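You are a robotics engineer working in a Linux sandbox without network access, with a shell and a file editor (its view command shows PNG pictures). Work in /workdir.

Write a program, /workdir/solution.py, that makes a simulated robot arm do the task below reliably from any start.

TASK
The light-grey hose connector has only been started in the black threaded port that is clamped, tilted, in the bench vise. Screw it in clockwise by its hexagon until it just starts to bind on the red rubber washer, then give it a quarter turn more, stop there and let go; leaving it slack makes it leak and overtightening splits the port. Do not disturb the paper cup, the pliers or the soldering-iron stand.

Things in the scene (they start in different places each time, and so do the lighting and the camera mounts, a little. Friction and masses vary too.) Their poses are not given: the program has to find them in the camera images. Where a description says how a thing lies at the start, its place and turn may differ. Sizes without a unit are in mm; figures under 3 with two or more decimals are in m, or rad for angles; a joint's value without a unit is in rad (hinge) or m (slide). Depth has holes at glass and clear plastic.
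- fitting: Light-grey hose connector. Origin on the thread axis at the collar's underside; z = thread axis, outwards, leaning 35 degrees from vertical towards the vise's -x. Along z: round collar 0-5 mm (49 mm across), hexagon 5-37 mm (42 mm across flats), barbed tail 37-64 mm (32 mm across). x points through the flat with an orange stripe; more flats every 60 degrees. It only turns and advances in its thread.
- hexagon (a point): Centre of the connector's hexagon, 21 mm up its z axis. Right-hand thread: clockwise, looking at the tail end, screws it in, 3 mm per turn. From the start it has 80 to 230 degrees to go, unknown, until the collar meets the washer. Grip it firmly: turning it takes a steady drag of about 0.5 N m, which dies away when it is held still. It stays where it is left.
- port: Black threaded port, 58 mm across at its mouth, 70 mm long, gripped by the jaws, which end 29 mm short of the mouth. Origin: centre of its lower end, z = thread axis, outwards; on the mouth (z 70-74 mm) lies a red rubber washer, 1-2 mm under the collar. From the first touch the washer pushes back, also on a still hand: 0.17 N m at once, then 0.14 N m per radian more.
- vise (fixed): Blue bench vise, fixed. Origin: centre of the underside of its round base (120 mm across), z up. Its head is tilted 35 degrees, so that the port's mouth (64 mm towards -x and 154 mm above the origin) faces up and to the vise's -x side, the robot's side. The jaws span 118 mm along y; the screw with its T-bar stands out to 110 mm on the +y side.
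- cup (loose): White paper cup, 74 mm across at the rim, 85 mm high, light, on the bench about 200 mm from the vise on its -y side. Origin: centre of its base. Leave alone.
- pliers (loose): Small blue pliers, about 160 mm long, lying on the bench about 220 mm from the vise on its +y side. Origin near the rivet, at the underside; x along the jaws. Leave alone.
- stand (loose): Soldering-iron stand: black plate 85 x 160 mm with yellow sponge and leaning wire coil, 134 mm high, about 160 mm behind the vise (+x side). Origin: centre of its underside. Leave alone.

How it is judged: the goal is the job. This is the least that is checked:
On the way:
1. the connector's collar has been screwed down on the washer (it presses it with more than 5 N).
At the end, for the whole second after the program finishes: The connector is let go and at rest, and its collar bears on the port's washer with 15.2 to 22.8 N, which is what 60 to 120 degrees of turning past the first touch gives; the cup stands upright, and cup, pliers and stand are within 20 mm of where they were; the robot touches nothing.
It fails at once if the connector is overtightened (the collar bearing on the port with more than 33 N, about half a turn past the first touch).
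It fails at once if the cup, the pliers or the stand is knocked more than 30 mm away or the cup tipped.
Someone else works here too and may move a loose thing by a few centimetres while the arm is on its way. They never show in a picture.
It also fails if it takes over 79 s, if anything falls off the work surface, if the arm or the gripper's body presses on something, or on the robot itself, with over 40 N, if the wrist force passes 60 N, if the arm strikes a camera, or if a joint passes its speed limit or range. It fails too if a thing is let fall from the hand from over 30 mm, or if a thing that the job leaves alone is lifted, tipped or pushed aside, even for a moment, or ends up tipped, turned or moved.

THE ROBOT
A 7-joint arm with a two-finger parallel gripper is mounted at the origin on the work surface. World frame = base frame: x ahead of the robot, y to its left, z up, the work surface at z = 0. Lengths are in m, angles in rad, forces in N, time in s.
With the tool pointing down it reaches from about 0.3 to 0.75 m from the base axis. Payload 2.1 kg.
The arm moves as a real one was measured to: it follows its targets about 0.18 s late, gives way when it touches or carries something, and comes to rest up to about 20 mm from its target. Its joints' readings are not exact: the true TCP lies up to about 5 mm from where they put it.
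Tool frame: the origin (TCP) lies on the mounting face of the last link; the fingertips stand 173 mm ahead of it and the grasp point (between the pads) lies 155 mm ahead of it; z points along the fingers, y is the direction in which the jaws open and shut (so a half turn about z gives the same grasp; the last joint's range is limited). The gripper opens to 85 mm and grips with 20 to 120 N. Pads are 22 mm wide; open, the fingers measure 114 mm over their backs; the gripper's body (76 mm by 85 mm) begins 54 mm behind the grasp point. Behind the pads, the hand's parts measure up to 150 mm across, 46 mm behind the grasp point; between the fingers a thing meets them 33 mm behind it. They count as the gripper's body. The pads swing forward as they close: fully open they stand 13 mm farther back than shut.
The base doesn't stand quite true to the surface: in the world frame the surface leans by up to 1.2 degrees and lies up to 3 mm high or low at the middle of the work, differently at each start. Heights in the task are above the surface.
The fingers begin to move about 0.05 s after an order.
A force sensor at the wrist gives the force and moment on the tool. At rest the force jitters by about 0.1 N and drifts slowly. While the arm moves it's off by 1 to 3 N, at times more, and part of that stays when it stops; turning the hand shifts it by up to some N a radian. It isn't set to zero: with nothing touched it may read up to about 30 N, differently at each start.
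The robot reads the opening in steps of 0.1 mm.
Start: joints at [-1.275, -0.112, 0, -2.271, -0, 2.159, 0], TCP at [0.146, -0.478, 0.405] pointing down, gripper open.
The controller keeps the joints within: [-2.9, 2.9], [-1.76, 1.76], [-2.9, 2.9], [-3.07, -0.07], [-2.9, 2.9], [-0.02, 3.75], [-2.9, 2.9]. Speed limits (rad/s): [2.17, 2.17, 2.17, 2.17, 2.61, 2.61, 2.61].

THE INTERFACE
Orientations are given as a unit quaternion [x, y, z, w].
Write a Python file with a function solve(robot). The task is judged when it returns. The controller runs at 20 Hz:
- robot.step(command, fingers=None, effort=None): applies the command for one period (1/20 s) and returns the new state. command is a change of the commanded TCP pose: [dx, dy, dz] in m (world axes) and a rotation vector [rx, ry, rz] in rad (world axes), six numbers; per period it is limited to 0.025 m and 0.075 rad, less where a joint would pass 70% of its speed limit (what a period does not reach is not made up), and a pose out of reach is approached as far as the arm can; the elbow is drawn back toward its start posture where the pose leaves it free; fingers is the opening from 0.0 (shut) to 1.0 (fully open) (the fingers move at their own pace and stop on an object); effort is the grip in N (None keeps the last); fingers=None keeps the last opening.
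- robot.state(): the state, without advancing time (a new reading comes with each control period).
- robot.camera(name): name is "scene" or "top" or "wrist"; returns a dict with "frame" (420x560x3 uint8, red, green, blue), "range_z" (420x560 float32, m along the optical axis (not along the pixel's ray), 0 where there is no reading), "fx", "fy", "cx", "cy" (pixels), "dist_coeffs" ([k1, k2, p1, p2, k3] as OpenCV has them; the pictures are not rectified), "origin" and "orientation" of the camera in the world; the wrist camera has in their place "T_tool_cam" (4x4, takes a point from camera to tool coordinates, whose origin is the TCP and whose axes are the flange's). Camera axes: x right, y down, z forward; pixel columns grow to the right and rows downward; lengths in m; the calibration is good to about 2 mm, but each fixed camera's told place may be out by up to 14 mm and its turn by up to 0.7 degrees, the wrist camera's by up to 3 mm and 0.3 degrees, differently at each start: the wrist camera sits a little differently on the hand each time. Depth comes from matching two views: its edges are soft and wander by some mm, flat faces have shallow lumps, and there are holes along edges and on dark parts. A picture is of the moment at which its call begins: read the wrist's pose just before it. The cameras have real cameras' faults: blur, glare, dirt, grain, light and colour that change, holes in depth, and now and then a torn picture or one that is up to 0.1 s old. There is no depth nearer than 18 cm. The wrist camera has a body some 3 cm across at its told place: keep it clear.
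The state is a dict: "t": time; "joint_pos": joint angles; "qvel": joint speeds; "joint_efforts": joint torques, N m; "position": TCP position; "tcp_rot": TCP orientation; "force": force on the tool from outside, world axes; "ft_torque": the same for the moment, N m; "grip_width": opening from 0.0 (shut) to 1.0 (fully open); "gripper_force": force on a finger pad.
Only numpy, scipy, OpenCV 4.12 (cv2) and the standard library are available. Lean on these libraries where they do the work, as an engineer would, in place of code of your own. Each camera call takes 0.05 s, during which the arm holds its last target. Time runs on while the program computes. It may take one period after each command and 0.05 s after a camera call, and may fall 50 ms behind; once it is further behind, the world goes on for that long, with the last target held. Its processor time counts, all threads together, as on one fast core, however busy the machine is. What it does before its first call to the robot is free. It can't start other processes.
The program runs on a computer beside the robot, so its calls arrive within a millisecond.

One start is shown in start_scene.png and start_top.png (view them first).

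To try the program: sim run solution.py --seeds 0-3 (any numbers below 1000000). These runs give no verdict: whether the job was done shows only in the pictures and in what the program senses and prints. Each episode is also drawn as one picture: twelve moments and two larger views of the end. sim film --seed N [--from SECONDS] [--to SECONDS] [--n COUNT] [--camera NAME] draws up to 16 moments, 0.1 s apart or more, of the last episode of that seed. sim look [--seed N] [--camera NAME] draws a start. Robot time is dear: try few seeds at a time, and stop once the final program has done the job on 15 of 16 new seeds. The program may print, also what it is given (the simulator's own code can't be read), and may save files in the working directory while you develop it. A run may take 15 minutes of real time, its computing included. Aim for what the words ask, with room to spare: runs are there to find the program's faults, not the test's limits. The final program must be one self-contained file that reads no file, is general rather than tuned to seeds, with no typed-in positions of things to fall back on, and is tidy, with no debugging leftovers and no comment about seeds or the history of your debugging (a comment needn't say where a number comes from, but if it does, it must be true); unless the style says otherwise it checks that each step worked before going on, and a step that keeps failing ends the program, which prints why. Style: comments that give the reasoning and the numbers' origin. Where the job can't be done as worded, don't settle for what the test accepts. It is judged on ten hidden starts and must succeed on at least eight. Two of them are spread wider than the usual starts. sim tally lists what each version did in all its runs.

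```bash
cd /workdir; ls -la; sim --help; nproc; python3 -c "import sys;print(sys.version)"; pip list 2>/dev/null
```

View /workdir/start_scene.png

View /workdir/start_top.png

```text
total 448
drwxr-xr-x  3 agent agent   4096 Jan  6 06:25 .
drwxr-xr-x 23 root  root    4096 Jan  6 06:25 ..
drwxr-xr-x  2 agent agent   4096 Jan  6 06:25 pics
-rw-r--r--  1 agent agent 215293 Jan  1  1970 start_scene.png
-rw-r--r--  1 agent agent 229355 Jan  1  1970 start_top.png
usage: sim [-h] {run,look,film,tally} ...

positional arguments:
  {run,look,film,tally}

options:
  -h, --help            show this help message and exit
4
3.13.15 (main, Aug  5 2026, 12:25:43) [GCC 15.3.0]
```

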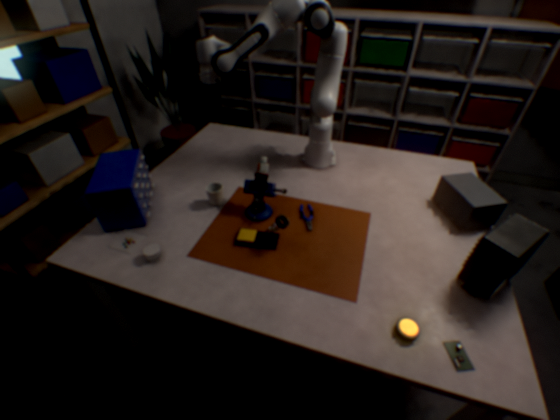

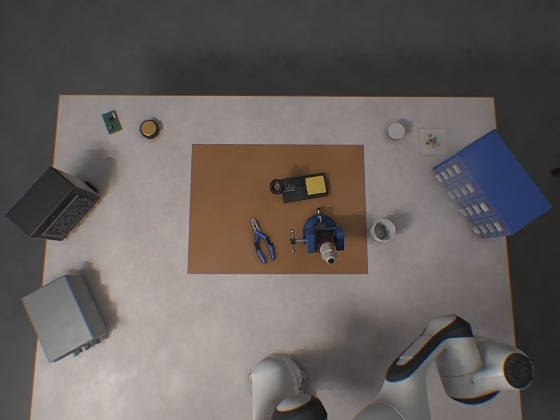

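```bash
cd /workdir; for c in run look film tally; do sim $c --help; done; ls pics; python3 -c "import numpy,scipy,cv2;print(numpy.__version__,scipy.__version__,cv2.__version__)"; python3 -c "import matplotlib"
```

```bash
cd /workdir; mkdir -p dev; cat > dev/p0.py <<'E'
import numpy as np, pickle, time
def solve(robot):
    s=robot.state(); print(s)
    d={c:robot.camera(c) for c in ("top","scene","wrist")}
    for c in d: print(c,{k:v for k,v in d[c].items() if k not in('frame','range_z')})
    d['s']=s
    pickle.dump(d,open('/workdir/dev/p0_%d.pkl'%int(abs(d['top']['origin'][0])*1e6),'wb'))
E
sim run dev/p0.py --seeds 0-3; ls dev pics
```

```text
usage: sim run [-h] [--seeds SEEDS] [--film] program

positional arguments:
  program

options:
  -h, --help     show this help message and exit
  --seeds SEEDS
  --film
usage: sim look [-h] [--seed SEED] [--camera CAMERA]

options:
  -h, --help       show this help message and exit
  --seed SEED
  --camera CAMERA
usage: sim film [-h] [--seed SEED] [--from START] [--to STOP] [--n N]
                [--camera CAMERA]

options:
  -h, --help       show this help message and exit
  --seed SEED
  --from START
  --to STOP
  --n N
  --camera CAMERA
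usage: sim tally [-h] [program]

positional arguments:
  program

options:
  -h, --help  show this help message and exit
2.3.5 1.16.1 4.12.0
Traceback (most recent call last):
  File "<string>", line 1, in <module>
    import matplotlib
ModuleNotFoundError: No module named 'matplotlib'
```

```text
seed 0: ran (1.45 s)
  peaks (forces smoothed over 0.04 s; joint_speed as a share of its limit): {'wrist_N': 0.11, 'joint_speed': 0.0}
  printed:
    {'t': 0.0, 'joint_pos': array([-1.27500296e+00, -1.11403600e-01,  5.58137476e-06, -2.27262310e+00,
           -6.52262887e-08,  2.15930954e+00,  5.49706225e-06]), 'qvel': array([-7.78058333e-04, -1.44411943e-04, -6.36508351e-04,  7.60872632e-05,
            5.35308049e-04,  1.26446183e-03,  3.49623297e-05]), 'joint_efforts': array([-8.33993433e-02, -2.59839626e+01, -2.11116597e-01,  2.28520839e+01,
            5.83588633e-01,  2.56499946e+00,  1.51630258e-02]), 'position': array([ 0.14562761, -0.47787619,  0.40380058]), 'tcp_rot': array([ 8.03585017e-01, -5.95189221e-01, -7.67612932e-04, -5.68119542e-04]), 'force': array([  5.32460634,  10.09254114, -16.89598888]), 'ft_torque': array([ 0.33583072, -0.01850135,  0.09269758]), 'gripper_force': 0.0, 'grip_width': 0.999344262295082}
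    top {'fx': 431.69875, 'fy': 431.69875, 'cx': 276.805, 'cy': 189.98749999999998, 'dist_coeffs': array([0., 0., 0., 0., 0.]), 'origin': array([ 0.35162598, -0.01568364,  1.48495659]), 'orientation': array([-0.69298659,  0.71415882, -0.06583165,  0.07357277])}
    scene {'fx': 292.5, 'fy': 292.5, 'cx': 281.25, 'cy': 214.75, 'dist_coeffs': array([-0.0298,  0.    ,  0.    ,  0.    ,  0.    ]), 'origin': array([1.33568752, 0.22252598, 0.84558387]), 'orientation': array([ 0.54076773,  0.7421922 , -0.31216713, -0.2434598 ])}
    wrist {'fx': 204.65831960461284, 'fy': 204.19472817133445, 'cx': 277.7840197693575, 'cy': 208.33064250411863, 'dist_coeffs': array([0., 0., 0., 0., 0.]), 'T_tool_cam': array([[-1.13158922e-03,  9.51348149e-01,  3.08115919e-01,
            -7.92196267e-02],
           [-9.99998707e-01, -1.42859523e-03,  7.38370403e-04,
             4.79968368e-03],
           [ 1.14262025e-03, -3.08114685e-01,  9.51348535e-01,
             3.09799893e-02],
           [ 0.00000000e+00,  0.00000000e+00,  0.00000000e+00,
             1.00000000e+00]])}
seed 1: ran (1.45 s)
  peaks (forces smoothed over 0.04 s; joint_speed as a share of its limit): {'wrist_N': 0.13, 'joint_speed': 0.0}
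  printed:
    {'t': 0.0, 'joint_pos': array([-1.27499950e+00, -1.11395451e-01,  6.16603465e-07, -2.27262378e+00,
            9.21352137e-07,  2.15931859e+00, -1.38290930e-06]), 'qvel': array([-8.53371423e-04,  6.06657815e-05,  6.42388892e-04,  6.17400407e-04,
            4.43601870e-04,  3.51237002e-04,  7.19957595e-04]), 'joint_efforts': array([ 4.26592272e-01, -2.61540858e+01,  3.48103843e-01,  2.27966109e+01,
            5.89186053e-01,  2.55189723e+00,  1.34263203e-02]), 'position': array([ 0.14562731, -0.47787772,  0.403797  ]), 'tcp_rot': array([ 8.03586462e-01, -5.95187270e-01, -7.67111985e-04, -5.68607165e-04]), 'force': array([ 1.46389441, -9.72229619, -4.35957843]), 'ft_torque': array([ 0.02615867, -0.01548819,  0.02496813]), 'gripper_force': 0.0, 'grip_width': 0.999344262295082}
    top {'fx': 431.69875, 'fy': 431.69875, 'cx': 276.805, 'cy': 189.98749999999998, 'dist_coeffs': array([0., 0., 0., 0., 0.]), 'origin': array([0.34854904, 0.01608298, 1.50152923]), 'orientation': array([-0.69023695,  0.71742111, -0.06328799,  0.06981793])}
    scene {'fx': 292.5, 'fy': 292.5, 'cx': 281.25, 'cy': 214.75, 'dist_coeffs': array([-0.0298,  0.    ,  0.    ,  0.    ,  0.    ]), 'origin': array([1.35468661, 0.21371225, 0.78215006]), 'orientation': array([ 0.55119373,  0.72626661, -0.32265119, -0.25420169])}
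    wrist {'fx': 204.65831960461284, 'fy': 204.19472817133445, 'cx': 277.7840197693575, 'cy': 208.33064250411863, 'dist_coeffs': array([0., 0., 0., 0., 0.]), 'T_tool_cam': array([[-1.13158922e-03,  9.51348149e-01,  3.08115919e-01,
            -7.92194843e-02],
           [-9.99998707e-01, -1.42859523e-03,  7.38370403e-04,
             4.80020201e-03],
           [ 1.14262025e-03, -3.08114685e-01,  9.51348535e-01,
             3.09830775e-02],
           [ 0.00000000e+00,  0.00000000e+00,  0.00000000e+00,
             1.00000000e+00]])}
seed 2: ran (1.45 s)
  peaks (forces smoothed over 0.04 s; joint_speed as a share of its limit): {'wrist_N': 0.06, 'joint_speed': 0.0}
  printed:
    {'t': 0.0, 'joint_pos': array([-1.27499475e+00, -1.11401173e-01,  2.88843789e-06, -2.27262377e+00,
           -2.89009826e-06,  2.15932180e+00,  7.76283096e-07]), 'qvel': array([ 0.00070218,  0.00023383,  0.00064171, -0.00038269,  0.00032263,
            0.00101729,  0.00067738]), 'joint_efforts': array([-2.03524963e-01, -2.59445657e+01, -3.47042223e-01,  2.28638415e+01,
            5.84370987e-01,  2.56836039e+00,  1.06409825e-02]), 'position': array([ 0.14563051, -0.47787668,  0.40380014]), 'tcp_rot': array([ 8.03588538e-01, -5.95184474e-01, -7.64540035e-04, -5.64568354e-04]), 'force': array([ -0.39937079,  -3.62193907, -14.52650184]), 'ft_torque': array([ 0.0753179 , -0.21646169,  0.05043125]), 'gripper_force': 0.0, 'grip_width': 0.999344262295082}
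    top {'fx': 431.69875, 'fy': 431.69875, 'cx': 276.805, 'cy': 189.98749999999998, 'dist_coeffs': array([0., 0., 0., 0., 0.]), 'origin': array([0.33683934, 0.0066072 , 1.50988282]), 'orientation': array([-0.67038228,  0.7346432 , -0.07216372,  0.07536163])}
    scene {'fx': 292.5, 'fy': 292.5, 'cx': 281.25, 'cy': 214.75, 'dist_coeffs': array([-0.0298,  0.    ,  0.    ,  0.    ,  0.    ]), 'origin': array([1.34923509, 0.2331338 , 0.82375511]), 'orientation': array([ 0.54246128,  0.74023632, -0.32001262, -0.23532504])}
    wrist {'fx': 204.65831960461284, 'fy': 204.19472817133445, 'cx': 277.7840197693575, 'cy': 208.33064250411863, 'dist_coeffs': array([0., 0., 0., 0., 0.]), 'T_tool_cam': array([[-1.13158922e-03,  9.51348149e-01,  3.08115919e-01,
            -7.92228049e-02],
           [-9.99998707e-01, -1.42859523e-03,  7.38370403e-04,
             4.80137767e-03],
           [ 1.14262025e-03, -3.08114685e-01,  9.51348535e-01,
             3.09871141e-02],
           [ 0.00000000e+00,  0.00000000e+00,  0.00000000e+00,
             1.00000000e+00]])}
seed 3: ran (1.45 s)
  peaks (forces smoothed over 0.04 s; joint_speed as a share of its limit): {'wrist_N': 0.05, 'joint_speed': 0.0}
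  printed:
    {'t': 0.0, 'joint_pos': array([-1.27499796e+00, -1.11398851e-01,  1.36257223e-05, -2.27262406e+00,
            5.49340264e-06,  2.15931487e+00,  2.00170854e-06]), 'qvel': array([ 3.15356984e-04, -7.48531780e-05,  2.61800275e-04, -9.19985083e-04,
           -3.28417037e-05, -8.76211166e-04, -1.82414309e-04]), 'joint_efforts': array([-5.33188989e-01, -2.62570905e+01, -7.15071349e-01,  2.27486208e+01,
            5.76369635e-01,  2.54474782e+00,  1.72476786e-02]), 'position': array([ 0.14563428, -0.47787485,  0.40379824]), 'tcp_rot': array([ 8.03589003e-01, -5.95183839e-01, -7.66658967e-04, -5.69725852e-04]), 'force': array([4.79437621, 0.05684307, 0.59641491]), 'ft_torque': array([-0.0067181 , -0.06543845,  0.03382088]), 'gripper_force': 0.0, 'grip_width': 0.999344262295082}
    top {'fx': 431.69875, 'fy': 431.69875, 'cx': 276.805, 'cy': 189.98749999999998, 'dist_coeffs': array([0., 0., 0., 0., 0.]), 'origin': array([0.32434011, 0.00259318, 1.50274674]), 'orientation': array([ 0.71173587, -0.69557755,  0.06681297, -0.07169346])}
    scene {'fx': 292.5, 'fy': 292.5, 'cx': 281.25, 'cy': 214.75, 'dist_coeffs': array([-0.0298,  0.    ,  0.    ,  0.    ,  0.    ]), 'origin': array([1.33753901, 0.22613477, 0.83389213]), 'orientation': array([ 0.54887929,  0.73956198, -0.31576726, -0.22818992])}
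    wrist {'fx': 204.65831960461284, 'fy': 204.19472817133445, 'cx': 277.7840197693575, 'cy': 208.33064250411863, 'dist_coeffs': array([0., 0., 0., 0., 0.]), 'T_tool_cam': array([[-1.13158922e-03,  9.51348149e-01,  3.08115919e-01,
            -7.92209264e-02],
           [-9.99998707e-01, -1.42859523e-03,  7.38370403e-04,
             4.80019977e-03],
           [ 1.14262025e-03, -3.08114685e-01,  9.51348535e-01,
             3.09819359e-02],
           [ 0.00000000e+00,  0.00000000e+00,  0.00000000e+00,
             1.00000000e+00]])}
4 run
dev:
p0.py
p0_324340.pkl
p0_336839.pkl
p0_348549.pkl
p0_351625.pkl

pics:
```

```bash
cd /workdir; cat > dev/v0.py <<'E'
import pickle,glob,cv2,numpy as np
from scipy.spatial.transform import Rotation as R
rows=[]
for f in sorted(glob.glob('dev/p0_*.pkl')):
    d=pickle.load(open(f,'rb')); c=d['top']
    z=c['range_z']; v,u=np.mgrid[:420,:560]
    P=np.stack([(u-c['cx'])/c['fx']*z,(v-c['cy'])/c['fy']*z,z],-1)@R.from_quat(c['orientation']).as_matrix().T+c['origin']
    h=cv2.applyColorMap(np.clip(P[...,2]/0.25*255,0,255).astype('u1'),cv2.COLORMAP_TURBO); h[z==0]=0
    im=c['frame'][...,::-1]
    s=np.s_[130:310,170:430]
    rows.append(np.hstack([cv2.resize(im[s],None,fx=2.3,fy=2.3,interpolation=cv2.INTER_CUBIC),cv2.resize(h[s],None,fx=2.3,fy=2.3,interpolation=0),cv2.resize(d['wrist']['frame'][...,::-1],(552,414))]))
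cv2.imwrite('dev/a.png',np.vstack(rows))
E
python3 dev/v0.py
```

View /workdir/dev/a.png

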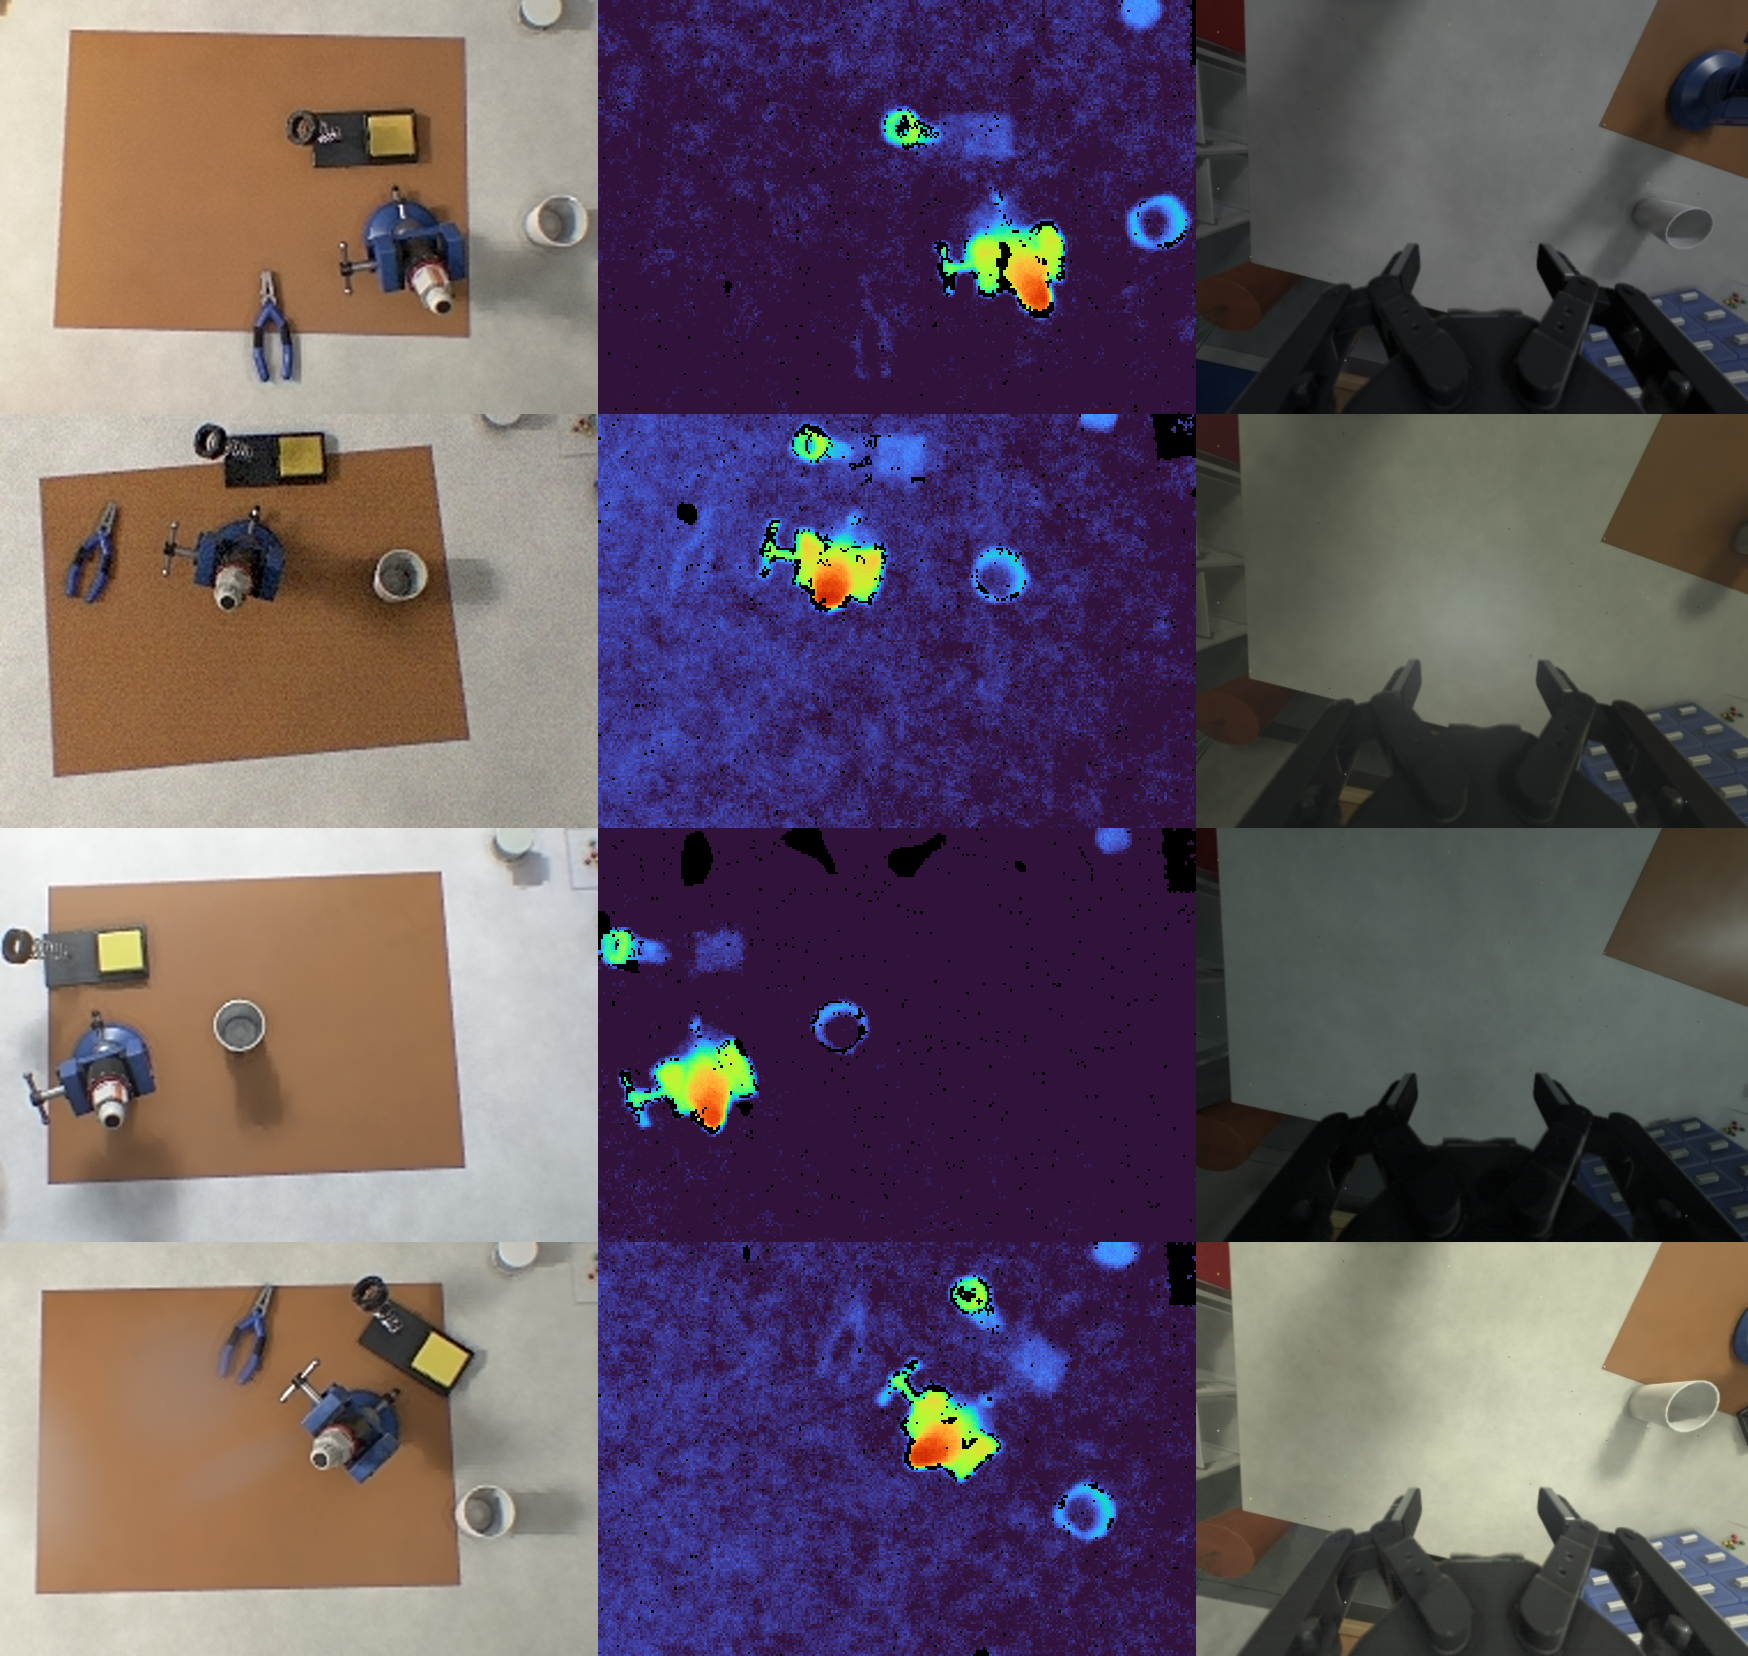

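```bash
cd /workdir; cat > dev/v1.py <<'E'
import pickle,glob,cv2,numpy as np
from scipy.spatial.transform import Rotation as R
from scipy import ndimage as ni
rows=[]
for f in sorted(glob.glob('dev/p0_*.pkl')):
    d=pickle.load(open(f,'rb')); c=d['top']
    z=c['range_z']; v,u=np.mgrid[:420,:560]
    P=np.stack([(u-c['cx'])/c['fx']*z,(v-c['cy'])/c['fy']*z,z],-1)@R.from_quat(c['orientation']).as_matrix().T+c['origin']
    m=(z>0)&(abs(P[...,2])<.05)&(abs(P[...,1])<.6)&(P[...,0]>.2)&(P[...,0]<.85)
    Q=P[m];k=np.ones(len(Q),bool)
    for i in range(4):
        A=np.c_[Q[:,:2],np.ones(len(Q))];w=np.linalg.lstsq(A[k],Q[k,2],rcond=None)[0];r=Q[:,2]-A@w;k=abs(r)<2.5*r[k].std()
    H=P[...,2]-P[...,:2]@w[:2]-w[2];H[z==0]=0
    print(w,r[k].std())
    L,n=ni.label(H>.09)
    for i in range(1,n+1):
        m=L==i
        if m.sum()>30:
            h=H[m];t=P[m][h>np.percentile(h,95)].mean(0);print('  ',m.sum(),np.percentile(h,[50,98]).round(3),t.round(3),P[m].mean(0).round(3))
    h=cv2.applyColorMap(np.clip(H/0.25*255,0,255).astype('u1'),cv2.COLORMAP_TURBO); h[z==0]=0
    rows.append(h)
cv2.imwrite('dev/a.png',np.vstack([np.hstack(rows[:2]),np.hstack(rows[2:])]))
E
python3 dev/v1.py
```

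View /workdir/dev/a.png

```text
[ 0.01788223 -0.00241256 -0.00986732] 0.0043992632134049955
   4738 [0.2   0.207] [ 0.634 -0.683  0.21 ] [ 0.615 -0.709  0.201]
   3281 [0.207 0.217] [0.571 0.688 0.216] [0.538 0.692 0.188]
   100 [0.104 0.127] [ 0.616 -0.081  0.129] [ 0.619 -0.07   0.108]
   37 [0.176 0.181] [ 0.479 -0.691  0.182] [ 0.477 -0.692  0.175]
   963 [0.138 0.211] [ 0.381 -0.24   0.208] [ 0.428 -0.223  0.142]
   3690 [0.125 0.133] [0.201 0.673 0.125] [0.196 0.661 0.115]
   9930 [0.591 0.714] [ 0.096 -0.171  0.705] [ 0.149 -0.338  0.599]
   1637 [0.404 0.551] [0.04  0.042 0.535] [0.079 0.019 0.403]
   61 [0.11  0.159] [ 0.019 -0.068  0.152] [ 0.024 -0.069  0.105]
   1439 [0.703 0.721] [ 0.092 -0.027  0.713] [ 0.102 -0.029  0.688]
[0.00901276 0.01632075 0.00398847] 0.004336006470323585
   4458 [0.199 0.207] [ 0.597 -0.71   0.204] [ 0.627 -0.695  0.196]
   63 [0.109 0.123] [0.795 0.02  0.135] [0.795 0.027 0.119]
   840 [0.138 0.21 ] [0.557 0.026 0.218] [0.603 0.016 0.154]
   32 [0.173 0.179] [ 0.562 -0.634  0.178] [ 0.551 -0.642  0.172]
   3462 [0.207 0.216] [0.572 0.704 0.237] [0.554 0.702 0.211]
   32 [0.126 0.132] [ 0.555 -0.64   0.131] [ 0.552 -0.641  0.124]
   34 [0.174 0.18 ] [ 0.496 -0.67   0.178] [ 0.49  -0.68   0.171]
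   3950 [0.125 0.133] [0.209 0.696 0.15 ] [0.213 0.674 0.14 ]
   10181 [0.589 0.712] [ 0.1   -0.166  0.713] [ 0.155 -0.322  0.602]
   1689 [0.39  0.475] [0.055 0.046 0.478] [0.089 0.026 0.388]
   1060 [0.69  0.706] [ 0.108 -0.025  0.711] [ 0.115 -0.023  0.689]
[-0.01999305  0.0091805   0.0007462 ] 0.004404195849911403
   4588 [0.199 0.207] [ 0.625 -0.668  0.189] [ 0.611 -0.678  0.181]
   132 [0.109 0.129] [0.659 0.339 0.12 ] [0.659 0.351 0.101]
   3489 [0.207 0.217] [0.533 0.75  0.214] [0.534 0.724 0.187]
   31 [0.173 0.18 ] [ 0.538 -0.62   0.165] [ 0.533 -0.624  0.157]
   32 [0.173 0.179] [ 0.479 -0.657  0.164] [ 0.473 -0.663  0.159]
   973 [0.138 0.212] [0.409 0.204 0.205] [0.456 0.224 0.138]
   3943 [0.126 0.134] [0.205 0.705 0.137] [0.191 0.693 0.127]
   9092 [0.563 0.675] [ 0.094 -0.183  0.671] [ 0.143 -0.327  0.572]
   1503 [0.375 0.461] [0.037 0.052 0.459] [0.07  0.041 0.383]
   664 [0.673 0.692] [ 0.099 -0.015  0.691] [ 0.103 -0.012  0.67 ]
[-0.00217503  0.01259958  0.00781609] 0.00418807631638289
   4826 [0.199 0.206] [ 0.626 -0.684  0.204] [ 0.62  -0.699  0.196]
   96 [0.108 0.127] [ 0.734 -0.196  0.131] [ 0.747 -0.192  0.112]
   31 [0.171 0.174] [ 0.658 -0.57   0.173] [ 0.664 -0.566  0.17 ]
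   3652 [0.206 0.216] [0.553 0.709 0.232] [0.556 0.699 0.204]
   37 [0.176 0.18 ] [ 0.6   -0.605  0.179] [ 0.602 -0.603  0.174]
   918 [0.136 0.212] [ 0.506 -0.104  0.217] [ 0.543 -0.136  0.149]
   35 [0.173 0.18 ] [ 0.472 -0.687  0.179] [ 0.482 -0.68   0.171]
   4083 [0.125 0.133] [0.188 0.672 0.149] [0.214 0.674 0.139]
   9704 [0.573 0.68 ] [ 0.114 -0.191  0.684] [ 0.159 -0.34   0.586]
   2464 [0.396 0.691] [ 0.119 -0.025  0.698] [0.096 0.011 0.458]
```

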